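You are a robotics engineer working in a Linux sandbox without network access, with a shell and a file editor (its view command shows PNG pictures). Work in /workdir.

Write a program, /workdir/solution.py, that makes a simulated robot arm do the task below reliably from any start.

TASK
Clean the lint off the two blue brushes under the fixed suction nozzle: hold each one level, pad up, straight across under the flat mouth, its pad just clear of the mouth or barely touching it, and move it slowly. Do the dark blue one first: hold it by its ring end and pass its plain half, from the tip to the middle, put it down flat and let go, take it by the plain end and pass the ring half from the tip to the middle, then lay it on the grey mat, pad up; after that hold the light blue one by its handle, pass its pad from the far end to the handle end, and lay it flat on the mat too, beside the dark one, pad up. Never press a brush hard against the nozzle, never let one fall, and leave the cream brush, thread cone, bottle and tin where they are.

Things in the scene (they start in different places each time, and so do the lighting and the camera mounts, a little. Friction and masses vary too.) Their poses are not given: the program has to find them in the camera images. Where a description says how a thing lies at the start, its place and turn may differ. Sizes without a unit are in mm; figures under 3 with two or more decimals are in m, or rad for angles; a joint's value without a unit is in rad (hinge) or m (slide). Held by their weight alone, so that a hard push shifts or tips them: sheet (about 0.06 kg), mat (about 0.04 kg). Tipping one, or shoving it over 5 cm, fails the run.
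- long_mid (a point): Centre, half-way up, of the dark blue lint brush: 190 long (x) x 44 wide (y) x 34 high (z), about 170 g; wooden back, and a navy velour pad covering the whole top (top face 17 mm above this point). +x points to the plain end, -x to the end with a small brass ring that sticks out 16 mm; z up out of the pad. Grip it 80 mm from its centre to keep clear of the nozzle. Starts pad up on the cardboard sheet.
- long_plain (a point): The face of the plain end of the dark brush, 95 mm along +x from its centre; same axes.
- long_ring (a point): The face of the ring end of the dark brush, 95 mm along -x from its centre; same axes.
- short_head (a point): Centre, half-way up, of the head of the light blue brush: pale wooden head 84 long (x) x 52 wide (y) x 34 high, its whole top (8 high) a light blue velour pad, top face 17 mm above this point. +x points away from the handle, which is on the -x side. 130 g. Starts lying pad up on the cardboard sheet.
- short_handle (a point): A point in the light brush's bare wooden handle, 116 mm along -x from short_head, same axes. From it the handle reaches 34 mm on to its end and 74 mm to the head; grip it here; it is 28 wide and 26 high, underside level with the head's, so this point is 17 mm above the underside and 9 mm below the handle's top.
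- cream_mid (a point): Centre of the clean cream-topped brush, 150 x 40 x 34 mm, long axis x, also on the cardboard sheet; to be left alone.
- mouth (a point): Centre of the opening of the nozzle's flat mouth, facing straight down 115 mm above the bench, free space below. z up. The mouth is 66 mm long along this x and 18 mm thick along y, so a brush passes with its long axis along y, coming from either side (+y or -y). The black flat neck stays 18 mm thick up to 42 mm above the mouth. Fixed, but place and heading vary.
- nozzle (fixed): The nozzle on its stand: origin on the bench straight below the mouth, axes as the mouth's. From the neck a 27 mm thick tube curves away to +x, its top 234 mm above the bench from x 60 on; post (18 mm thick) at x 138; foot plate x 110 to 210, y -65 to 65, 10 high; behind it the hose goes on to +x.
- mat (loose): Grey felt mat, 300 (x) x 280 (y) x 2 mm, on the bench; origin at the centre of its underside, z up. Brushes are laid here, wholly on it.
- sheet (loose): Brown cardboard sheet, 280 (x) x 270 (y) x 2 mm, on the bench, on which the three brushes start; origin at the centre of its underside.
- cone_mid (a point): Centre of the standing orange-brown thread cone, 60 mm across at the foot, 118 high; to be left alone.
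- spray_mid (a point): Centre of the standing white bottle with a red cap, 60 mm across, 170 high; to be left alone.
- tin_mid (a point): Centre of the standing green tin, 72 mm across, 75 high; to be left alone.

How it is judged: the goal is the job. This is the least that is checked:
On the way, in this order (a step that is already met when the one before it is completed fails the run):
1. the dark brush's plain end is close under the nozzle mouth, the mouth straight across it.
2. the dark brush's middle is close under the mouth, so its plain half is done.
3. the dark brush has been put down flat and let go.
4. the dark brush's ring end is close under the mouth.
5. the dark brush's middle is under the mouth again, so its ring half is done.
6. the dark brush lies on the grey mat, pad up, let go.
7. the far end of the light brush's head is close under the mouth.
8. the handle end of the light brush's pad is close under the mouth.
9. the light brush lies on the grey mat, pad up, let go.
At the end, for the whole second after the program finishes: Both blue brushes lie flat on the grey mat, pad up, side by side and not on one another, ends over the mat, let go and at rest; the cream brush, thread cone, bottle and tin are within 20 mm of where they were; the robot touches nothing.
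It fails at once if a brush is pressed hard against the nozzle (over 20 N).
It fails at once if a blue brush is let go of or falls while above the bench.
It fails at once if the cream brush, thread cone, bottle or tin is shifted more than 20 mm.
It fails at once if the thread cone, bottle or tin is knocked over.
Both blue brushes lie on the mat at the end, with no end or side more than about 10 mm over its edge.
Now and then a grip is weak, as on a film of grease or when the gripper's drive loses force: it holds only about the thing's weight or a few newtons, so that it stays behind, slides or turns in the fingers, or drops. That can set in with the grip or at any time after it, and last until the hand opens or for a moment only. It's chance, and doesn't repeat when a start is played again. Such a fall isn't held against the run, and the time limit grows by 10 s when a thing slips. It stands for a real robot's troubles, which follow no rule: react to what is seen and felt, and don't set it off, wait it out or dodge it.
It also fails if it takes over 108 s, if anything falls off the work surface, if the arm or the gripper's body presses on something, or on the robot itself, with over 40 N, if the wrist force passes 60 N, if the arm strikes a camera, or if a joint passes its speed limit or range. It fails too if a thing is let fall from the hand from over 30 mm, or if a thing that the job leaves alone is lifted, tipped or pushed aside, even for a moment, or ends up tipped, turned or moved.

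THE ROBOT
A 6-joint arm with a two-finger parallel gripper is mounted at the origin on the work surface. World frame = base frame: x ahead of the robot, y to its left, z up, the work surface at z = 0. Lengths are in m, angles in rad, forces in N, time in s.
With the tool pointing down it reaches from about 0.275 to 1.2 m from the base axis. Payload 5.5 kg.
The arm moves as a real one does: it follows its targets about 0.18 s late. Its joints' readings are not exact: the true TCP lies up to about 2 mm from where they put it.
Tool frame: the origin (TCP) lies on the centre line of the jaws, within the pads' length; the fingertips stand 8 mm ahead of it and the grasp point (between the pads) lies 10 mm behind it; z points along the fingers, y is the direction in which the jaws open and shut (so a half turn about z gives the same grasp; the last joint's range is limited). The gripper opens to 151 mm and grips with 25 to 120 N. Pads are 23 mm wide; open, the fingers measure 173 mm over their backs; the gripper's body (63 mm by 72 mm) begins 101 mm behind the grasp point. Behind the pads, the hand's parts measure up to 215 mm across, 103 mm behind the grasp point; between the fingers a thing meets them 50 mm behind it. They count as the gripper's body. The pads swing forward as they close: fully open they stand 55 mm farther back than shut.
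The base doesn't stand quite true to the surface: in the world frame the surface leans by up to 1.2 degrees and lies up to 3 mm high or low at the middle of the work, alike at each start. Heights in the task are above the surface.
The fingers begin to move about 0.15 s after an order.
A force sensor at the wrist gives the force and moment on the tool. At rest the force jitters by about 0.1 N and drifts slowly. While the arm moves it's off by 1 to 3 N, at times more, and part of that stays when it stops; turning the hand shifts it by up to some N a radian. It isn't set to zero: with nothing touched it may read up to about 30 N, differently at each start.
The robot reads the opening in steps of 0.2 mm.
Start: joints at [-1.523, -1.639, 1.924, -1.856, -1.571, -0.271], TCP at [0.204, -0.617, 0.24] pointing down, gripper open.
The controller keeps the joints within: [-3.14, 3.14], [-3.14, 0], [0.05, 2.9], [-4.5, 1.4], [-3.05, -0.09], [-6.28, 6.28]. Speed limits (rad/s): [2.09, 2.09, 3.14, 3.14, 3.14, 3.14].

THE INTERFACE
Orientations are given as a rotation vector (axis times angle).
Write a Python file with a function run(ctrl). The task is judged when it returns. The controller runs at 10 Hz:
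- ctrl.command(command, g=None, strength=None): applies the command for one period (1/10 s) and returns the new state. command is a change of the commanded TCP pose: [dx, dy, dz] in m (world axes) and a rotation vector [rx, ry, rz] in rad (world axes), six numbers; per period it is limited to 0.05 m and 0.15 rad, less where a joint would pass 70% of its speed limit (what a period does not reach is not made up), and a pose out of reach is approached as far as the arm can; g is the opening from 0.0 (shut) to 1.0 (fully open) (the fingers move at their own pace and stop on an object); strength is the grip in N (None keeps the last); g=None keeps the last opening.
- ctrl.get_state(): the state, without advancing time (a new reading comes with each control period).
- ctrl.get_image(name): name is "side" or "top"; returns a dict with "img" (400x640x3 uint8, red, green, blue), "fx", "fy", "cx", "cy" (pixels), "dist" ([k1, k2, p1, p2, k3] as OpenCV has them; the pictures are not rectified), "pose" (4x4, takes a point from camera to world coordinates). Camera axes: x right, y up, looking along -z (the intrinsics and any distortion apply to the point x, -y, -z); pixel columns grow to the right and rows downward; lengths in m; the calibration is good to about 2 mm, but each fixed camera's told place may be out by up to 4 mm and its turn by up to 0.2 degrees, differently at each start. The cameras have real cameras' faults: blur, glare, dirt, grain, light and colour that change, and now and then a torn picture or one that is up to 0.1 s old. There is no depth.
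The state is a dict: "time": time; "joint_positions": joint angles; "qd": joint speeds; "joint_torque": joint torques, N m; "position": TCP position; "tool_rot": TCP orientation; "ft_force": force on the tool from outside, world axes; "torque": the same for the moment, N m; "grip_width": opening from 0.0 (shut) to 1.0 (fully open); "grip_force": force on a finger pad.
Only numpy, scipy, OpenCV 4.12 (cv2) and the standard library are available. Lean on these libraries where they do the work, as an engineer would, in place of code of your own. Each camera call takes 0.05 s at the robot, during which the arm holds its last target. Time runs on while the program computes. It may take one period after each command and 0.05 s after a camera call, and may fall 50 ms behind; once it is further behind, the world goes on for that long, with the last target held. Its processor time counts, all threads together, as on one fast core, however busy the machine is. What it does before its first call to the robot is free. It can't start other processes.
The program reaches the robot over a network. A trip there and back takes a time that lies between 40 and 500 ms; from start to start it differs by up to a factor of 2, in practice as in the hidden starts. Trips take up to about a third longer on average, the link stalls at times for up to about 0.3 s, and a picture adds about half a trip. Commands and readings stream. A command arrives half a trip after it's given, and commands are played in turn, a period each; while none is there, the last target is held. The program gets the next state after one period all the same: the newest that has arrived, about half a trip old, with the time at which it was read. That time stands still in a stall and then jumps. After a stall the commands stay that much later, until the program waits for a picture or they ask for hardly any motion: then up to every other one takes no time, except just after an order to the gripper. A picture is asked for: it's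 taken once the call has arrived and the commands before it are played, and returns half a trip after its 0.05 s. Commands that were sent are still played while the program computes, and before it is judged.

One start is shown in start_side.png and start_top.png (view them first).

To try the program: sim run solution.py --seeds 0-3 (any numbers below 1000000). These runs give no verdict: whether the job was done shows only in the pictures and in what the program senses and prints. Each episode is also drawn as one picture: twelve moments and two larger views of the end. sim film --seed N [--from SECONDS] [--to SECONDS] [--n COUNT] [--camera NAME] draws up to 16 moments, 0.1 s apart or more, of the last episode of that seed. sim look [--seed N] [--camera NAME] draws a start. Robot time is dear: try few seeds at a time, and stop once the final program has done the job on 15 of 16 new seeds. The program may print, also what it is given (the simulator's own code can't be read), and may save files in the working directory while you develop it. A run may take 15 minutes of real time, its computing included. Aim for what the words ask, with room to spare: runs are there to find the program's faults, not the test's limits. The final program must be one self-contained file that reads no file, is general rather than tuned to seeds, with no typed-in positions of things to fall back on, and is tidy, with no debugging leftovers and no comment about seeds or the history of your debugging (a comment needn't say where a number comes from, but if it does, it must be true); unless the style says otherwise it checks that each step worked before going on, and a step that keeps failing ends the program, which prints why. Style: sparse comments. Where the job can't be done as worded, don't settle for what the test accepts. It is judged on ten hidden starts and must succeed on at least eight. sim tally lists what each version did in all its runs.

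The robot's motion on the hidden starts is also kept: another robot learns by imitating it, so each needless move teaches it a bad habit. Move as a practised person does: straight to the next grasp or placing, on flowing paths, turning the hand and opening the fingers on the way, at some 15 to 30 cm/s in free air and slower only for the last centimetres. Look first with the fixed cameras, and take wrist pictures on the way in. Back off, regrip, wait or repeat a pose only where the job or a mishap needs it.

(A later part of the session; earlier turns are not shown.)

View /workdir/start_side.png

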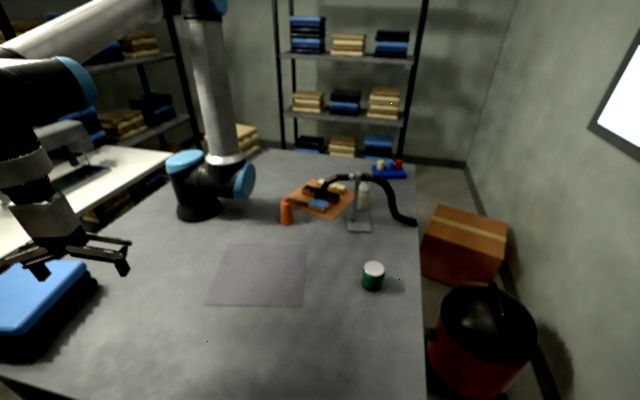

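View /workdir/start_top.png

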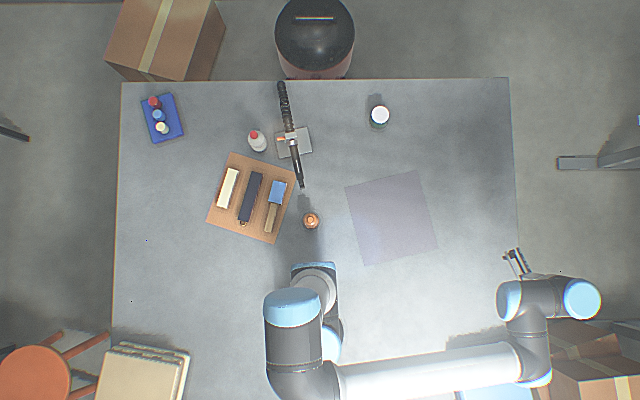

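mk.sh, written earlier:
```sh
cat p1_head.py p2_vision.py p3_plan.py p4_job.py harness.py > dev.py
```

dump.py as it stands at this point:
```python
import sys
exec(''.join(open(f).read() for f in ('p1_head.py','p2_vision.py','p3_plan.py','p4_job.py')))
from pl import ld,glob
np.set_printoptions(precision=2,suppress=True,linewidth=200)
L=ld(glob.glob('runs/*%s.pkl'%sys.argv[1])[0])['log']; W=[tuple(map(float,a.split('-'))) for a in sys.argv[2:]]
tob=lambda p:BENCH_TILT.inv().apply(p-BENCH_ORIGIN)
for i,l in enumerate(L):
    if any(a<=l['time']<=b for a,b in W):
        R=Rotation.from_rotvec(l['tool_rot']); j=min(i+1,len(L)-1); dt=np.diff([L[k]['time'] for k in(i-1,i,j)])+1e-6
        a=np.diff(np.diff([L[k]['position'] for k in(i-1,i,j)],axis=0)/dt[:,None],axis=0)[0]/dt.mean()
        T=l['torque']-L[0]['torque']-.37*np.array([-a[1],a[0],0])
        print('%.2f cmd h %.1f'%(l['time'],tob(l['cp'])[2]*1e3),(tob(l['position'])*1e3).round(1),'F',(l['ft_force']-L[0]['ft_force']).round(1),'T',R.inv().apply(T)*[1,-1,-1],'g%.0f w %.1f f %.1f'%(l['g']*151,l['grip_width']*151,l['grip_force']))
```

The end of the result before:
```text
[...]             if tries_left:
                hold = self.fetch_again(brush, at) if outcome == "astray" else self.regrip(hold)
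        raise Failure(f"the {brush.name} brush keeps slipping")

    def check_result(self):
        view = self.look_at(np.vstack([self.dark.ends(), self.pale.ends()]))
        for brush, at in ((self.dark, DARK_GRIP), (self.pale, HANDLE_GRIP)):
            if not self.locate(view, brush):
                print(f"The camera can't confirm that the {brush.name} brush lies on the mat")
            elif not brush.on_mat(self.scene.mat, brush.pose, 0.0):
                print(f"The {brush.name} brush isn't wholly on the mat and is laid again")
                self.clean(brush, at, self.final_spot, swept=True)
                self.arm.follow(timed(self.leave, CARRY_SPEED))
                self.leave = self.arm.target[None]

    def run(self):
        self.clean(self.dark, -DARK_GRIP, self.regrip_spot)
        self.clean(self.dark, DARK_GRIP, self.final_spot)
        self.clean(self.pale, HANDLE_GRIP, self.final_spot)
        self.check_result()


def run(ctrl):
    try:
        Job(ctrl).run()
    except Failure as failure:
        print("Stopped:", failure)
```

```bash
cd /workdir; sh mk.sh; for s in 105 219 228; do sim run dev.py --seeds $s | grep -v 'drawn'; done; ls -t pics | head
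```

```text
seed 105: ran (50.67 s, 1.09 s of it while the program computed)
  peaks (forces smoothed over 0.04 s; joint_speed as a share of its limit): {'wrist_N': 25.4, 'joint_speed': 0.43}
  printed:
    log /workdir/runs/r_1799218690_10163.pkl
    cam [5.8 5.8]
    route 0.013
    cam [5.5 8.3]
    S 0.003 at -0.0805
    route 0.027
    route 0.003
    m 0.117 z 1.5 1.9 jump 0.01
    route 0.016
    cam [6. 9.]
    S 0.003 at 0.0802
    route 0.023
    route 0.003
    m -0.106 z 1.6 4.2 jump 0.02
    route 0.016
    S 0.003 at -0.1160
    route 0.025
    route 0.003
    m 0.093 z 1.3 1.7 jump 0.02
    again [ 0.42593261 -0.30338071  1.59010619] [ 0.42039865 -0.30900622  1.59697627] 0.33913880586624146
    again [ 0.52165832 -0.35471485 -1.50669459] [ 0.51199078 -0.36862905 -1.54461639] 0.23163791000843048
1 run
seed 219: ran (51.0 s, 1.51 s of it while the program computed)
  peaks (forces smoothed over 0.04 s; joint_speed as a share of its limit): {'wrist_N': 25.64, 'joint_speed': 0.37}
  printed:
    log /workdir/runs/r_1799218788_11082.pkl
    cam [-1.3 -2.2]
    route 0.013
    cam [-2.5  2.7]
    aside -0.006 skew 0.05
    S 0.006 at -0.0791
    route 0.027
    aside -0.006 skew 0.05
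    route 0.019
    The dark brush slipped at 6.4 s: the grip has given way
    in place
    aside -0.006 skew 0.05
    S 0.006 at -0.0791
    route 0.027
    aside -0.006 skew 0.05
    route 0.019
    m 0.132 z 1.5 1.9 jump 0.00
    route 0.016
    cam [-4.6  0.7]
    aside -0.006 skew 0.05
    S 0.006 at 0.0791
    route 0.024
    aside -0.006 skew 0.05
    route 0.019
    m -0.115 z 1.5 2.6 jump 0.03
    route 0.014
    aside -0.006 skew 0.05
    S 0.004 at -0.1160
    route 0.037
    route 0.019
    The light brush slipped at 36.1 s: the grip has given way
    in place
    aside -0.006 skew 0.05
    S 0.004 at -0.1160
    route 0.037
    route 0.019
    m -0.107 z 3.0 3.1 jump 0.01
    again [ 0.45678852  0.29601159 -1.74864926] [ 0.46204928  0.29228146 -1.7540559 ] 0.3011845052242279
    again [0.55834554 0.33961599 1.39457996] [0.56184082 0.33684206 1.38753676] 0.3157723844051361
1 run
seed 228: ran (94.38 s, 2.0 s of it while the program computed)
  peaks (forces smoothed over 0.04 s; joint_speed as a share of its limit): {'wrist_N': 27.07, 'joint_speed': 0.41}
  printed:
    log /workdir/runs/r_1799218886_12055.pkl
    cam [-4.5 -6.6]
    route 0.013
    cam [-1.9 -0. ]
    aside -0.01 skew -0.07500000000000001
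    S 0.005 at -0.0795
    route 0.028
    aside -0.01 skew -0.07500000000000001
    route 0.019
    m 0.101 z 1.1 1.4 jump 0.11
    route 0.016
    cam [-0.9 -4.1]
    aside -0.01 skew -0.07500000000000001
    S 0.005 at 0.0802
    route 0.025
    aside -0.01 skew -0.05
    route 0.019
    The dark brush slipped at 22.3 s: the grip has given way
    in place
    aside -0.01 skew -0.07500000000000001
    S 0.005 at 0.0802
    route 0.025
    route 0.019
    m -0.095 z 3.1 3.9 jump 0.01
    route 0.012
    aside -0.01 skew -0.05
    S 0.005 at -0.1160
    route 0.037
    route 0.019
    m 0.134 z 1.8 2.7 jump 0.01
    again [ 0.43617896 -0.35014678  1.74773646] [ 0.45229138 -0.38687427  1.83259571] 0.10053455084562302
    The dark brush isn't wholly on the mat and is laid again
    route 0.013
    S None at 0.0800
    route 0.040
    The dark brush slipped at 57.0 s: the grip has given way
    astray
    again None [ 0.43779107 -0.34777659  1.74770908] 0.09830299764871597
    again [ 0.43726549 -0.35055992  1.81583248] [ 0.43779107 -0.34777659  1.74770908] 0.10133182257413864
    route 0.013
    S None at 0.0800
    route 0.040
    The dark brush slipped at 64.8 s: the grip has given way
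    astray
    again None [ 0.43887905 -0.34818697  1.81584944] 0.09761891514062881
    again [ 0.43042737 -0.35203817  1.80656418] [ 0.43887905 -0.34818697  1.81584944] 0.10040781646966934
    route 0.013
    S None at 0.0800
    route 0.040
    The dark brush slipped at 72.2 s: the grip has given way
    astray
    again [ 0.43074056 -0.35207261  1.80811334] [ 0.43202597 -0.34969164  1.80651309] 0.10290330648422241
    route 0.013
    S None at 0.0800
    route 0.040
    The dark brush slipped at 78.6 s: the grip has given way
    astray
    again None [ 0.43237928 -0.34968559  1.80814777] 0.0993676483631134
    again [ 0.43573886 -0.35023674  1.73804443] [ 0.43237928 -0.34968559  1.80814777] 0.10138186812400818
    route 0.013
    S None at 0.0800
    route 0.040
    The dark brush slipped at 86.0 s: the grip has given way
    astray
    again [ 0.43469355 -0.35021689  1.71685848] [ 0.43734978 -0.34788398  1.73803357] 0.10709138959646225
    route 0.013
    S None at 0.0800
    route 0.040
    The dark brush slipped at 92.7 s: the grip has given way
    astray
    Stopped: the dark brush keeps slipping
1 run
film_52_228.png
film_51_219.png
film_50_105.png
film_49_107.png
film_49_106.png
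film_49_105.png
film_49_104.png
film_49_103.png
film_49_102.png
film_49_101.png
```

View /workdir/pics/film_52_228.png

```bash
cd /workdir; cat > ends.py <<'E'
import pickle,glob,sys,cv2,numpy as np
f=glob.glob('runs/r_*_%s.pkl'%sys.argv[1])[0]; d=pickle.load(open(f,'rb'))
print([(i,n) for i,n,_ in d['imgs']])
ims=[im['img'] for _,n,im in d['imgs']]
k=[int(a) for a in sys.argv[2:]]
cv2.imwrite('m1.png',np.vstack([cv2.resize(ims[i],None,fx=2,fy=2,interpolation=cv2.INTER_CUBIC) for i in k])[...,::-1])
E
python3 ends.py 12055 6 7
```

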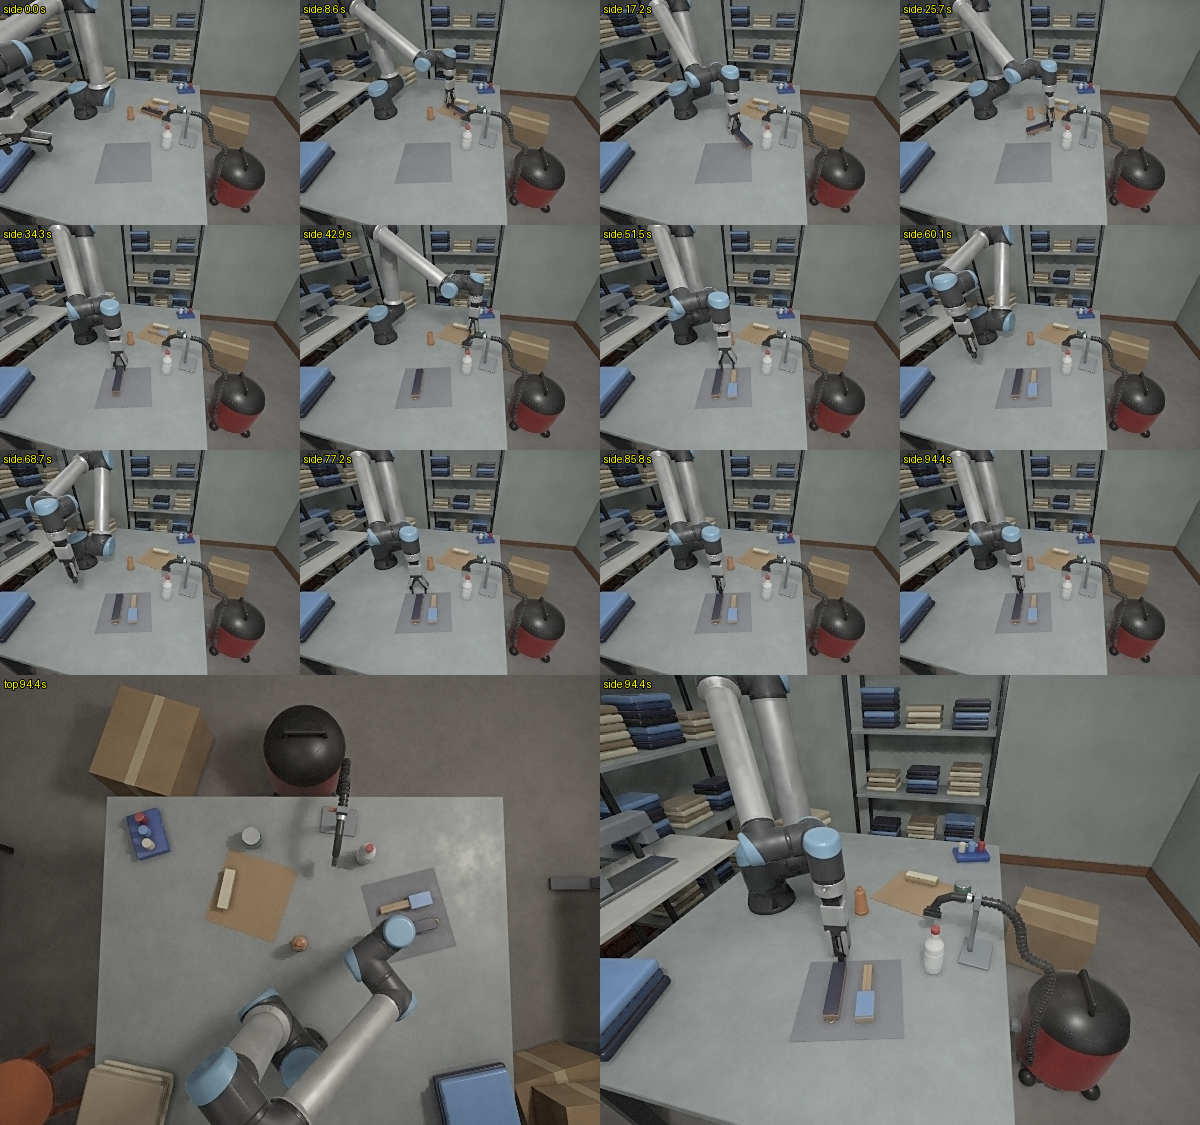

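```text
[(0, 'top'), (0, 'top'), (0, 'top'), (0, 'side'), (45, 'top'), (187, 'top'), (490, 'top'), (552, 'top'), (552, 'top'), (552, 'top'), (552, 'top'), (613, 'top'), (613, 'top'), (613, 'top'), (613, 'top'), (672, 'top'), (732, 'top'), (732, 'top'), (732, 'top'), (732, 'top'), (794, 'top')]
```

View /workdir/m1.png

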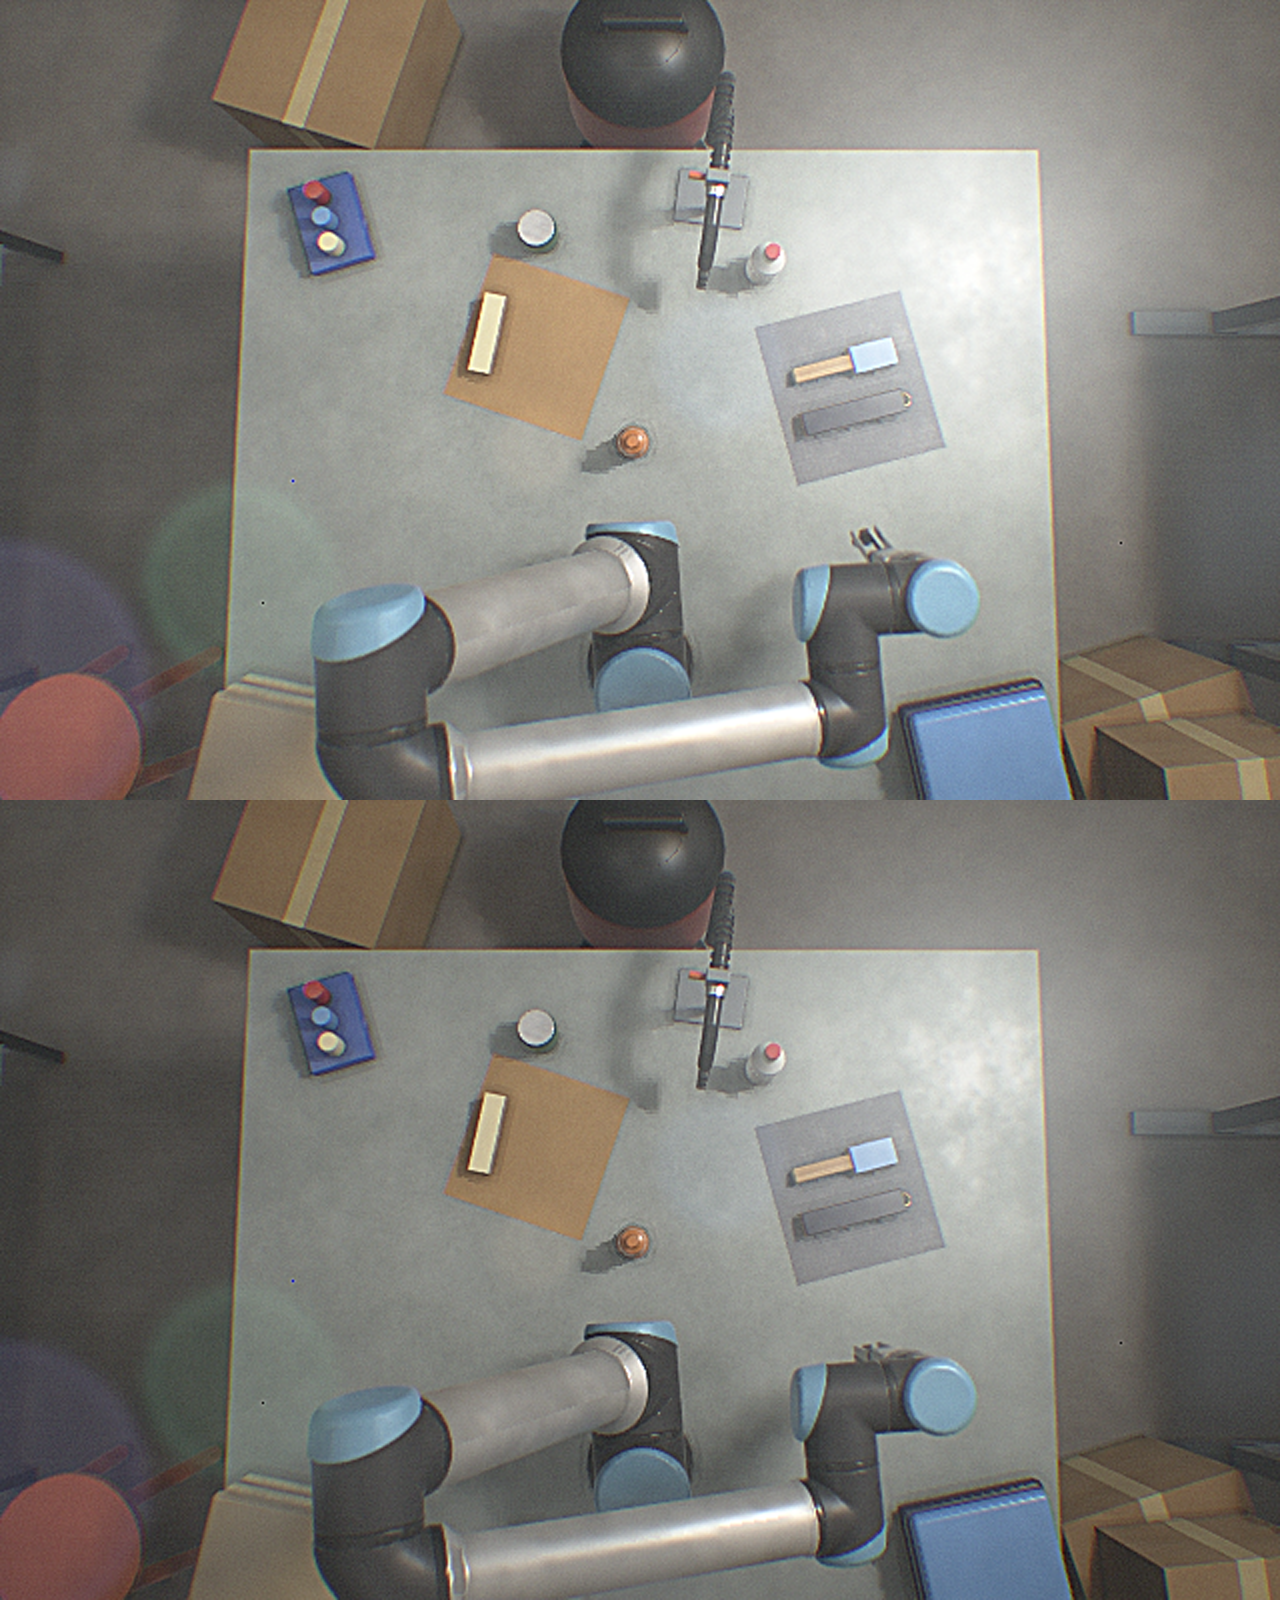

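```bash
cd /workdir; cat > ch.py <<'E'
import pickle,glob,sys,cv2,numpy as np
exec(open('p1_head.py').read()+open('p2_vision.py').read())
rows=[]
for f in sorted(glob.glob('runs/r_*.pkl')):
    d=pickle.load(open(f,'rb'))
    if not isinstance(d,dict) or 'imgs' not in d: continue
    late=[(i,n,im) for i,n,im in d['imgs'] if i>380 and n=='top']
    if late: print(f,[(i) for i,n,im in late], [n for i,n,im in d['imgs'] if i>10 and n=='side'])
d=pickle.load(open(glob.glob('runs/r_*_12055.pkl')[0],'rb'))
for ks in ([6],[7],[8,9,10]):
    v=View([d['imgs'][k][2] for k in ks]); xy=grid(around((0.47,-0.38),0.18),0.001)
    rows.append(np.hstack([np.clip(128+v.plan(im,xy,0.034)*g,0,255) for im,g in ((v.light,250),(blur(v.blue,.7),800),(blur(v.green,.7),1500),(v.light-blur(v.light,1.5),800))]))
cv2.imwrite('m1.png',np.vstack(rows).astype(np.uint8))
E
python3 ch.py
```

View /workdir/m1.png

```text
runs/r_1799215959_11794.pkl [707, 950] ['side', 'side', 'side']
runs/r_1799216962_16900.pkl [476] []
runs/r_1799216962_16902.pkl [473] []
runs/r_1799217234_21049.pkl [413, 466] []
runs/r_1799217234_21052.pkl [515, 567] []
runs/r_1799217234_21054.pkl [427, 512, 602, 654] []
runs/r_1799217234_21056.pkl [398, 519, 616, 662] []
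runs/r_1799217313_23006.pkl [436, 485] []
runs/r_1799217332_23604.pkl [475, 659, 726] []
runs/r_1799217674_27826.pkl [514] []
runs/r_1799217674_27830.pkl [474] []
runs/r_1799217674_27831.pkl [485] []
runs/r_1799217674_27834.pkl [475] []
runs/r_1799217754_29499.pkl [472] []
runs/r_1799217756_29554.pkl [387, 530, 672, 813] []
runs/r_1799217757_29572.pkl [503] []
runs/r_1799217767_30293.pkl [561] []
runs/r_1799218690_10163.pkl [467] []
runs/r_1799218788_11082.pkl [465] []
runs/r_1799218886_12055.pkl [490, 552, 552, 552, 552, 613, 613, 613, 613, 672, 732, 732, 732, 732, 794] []
```

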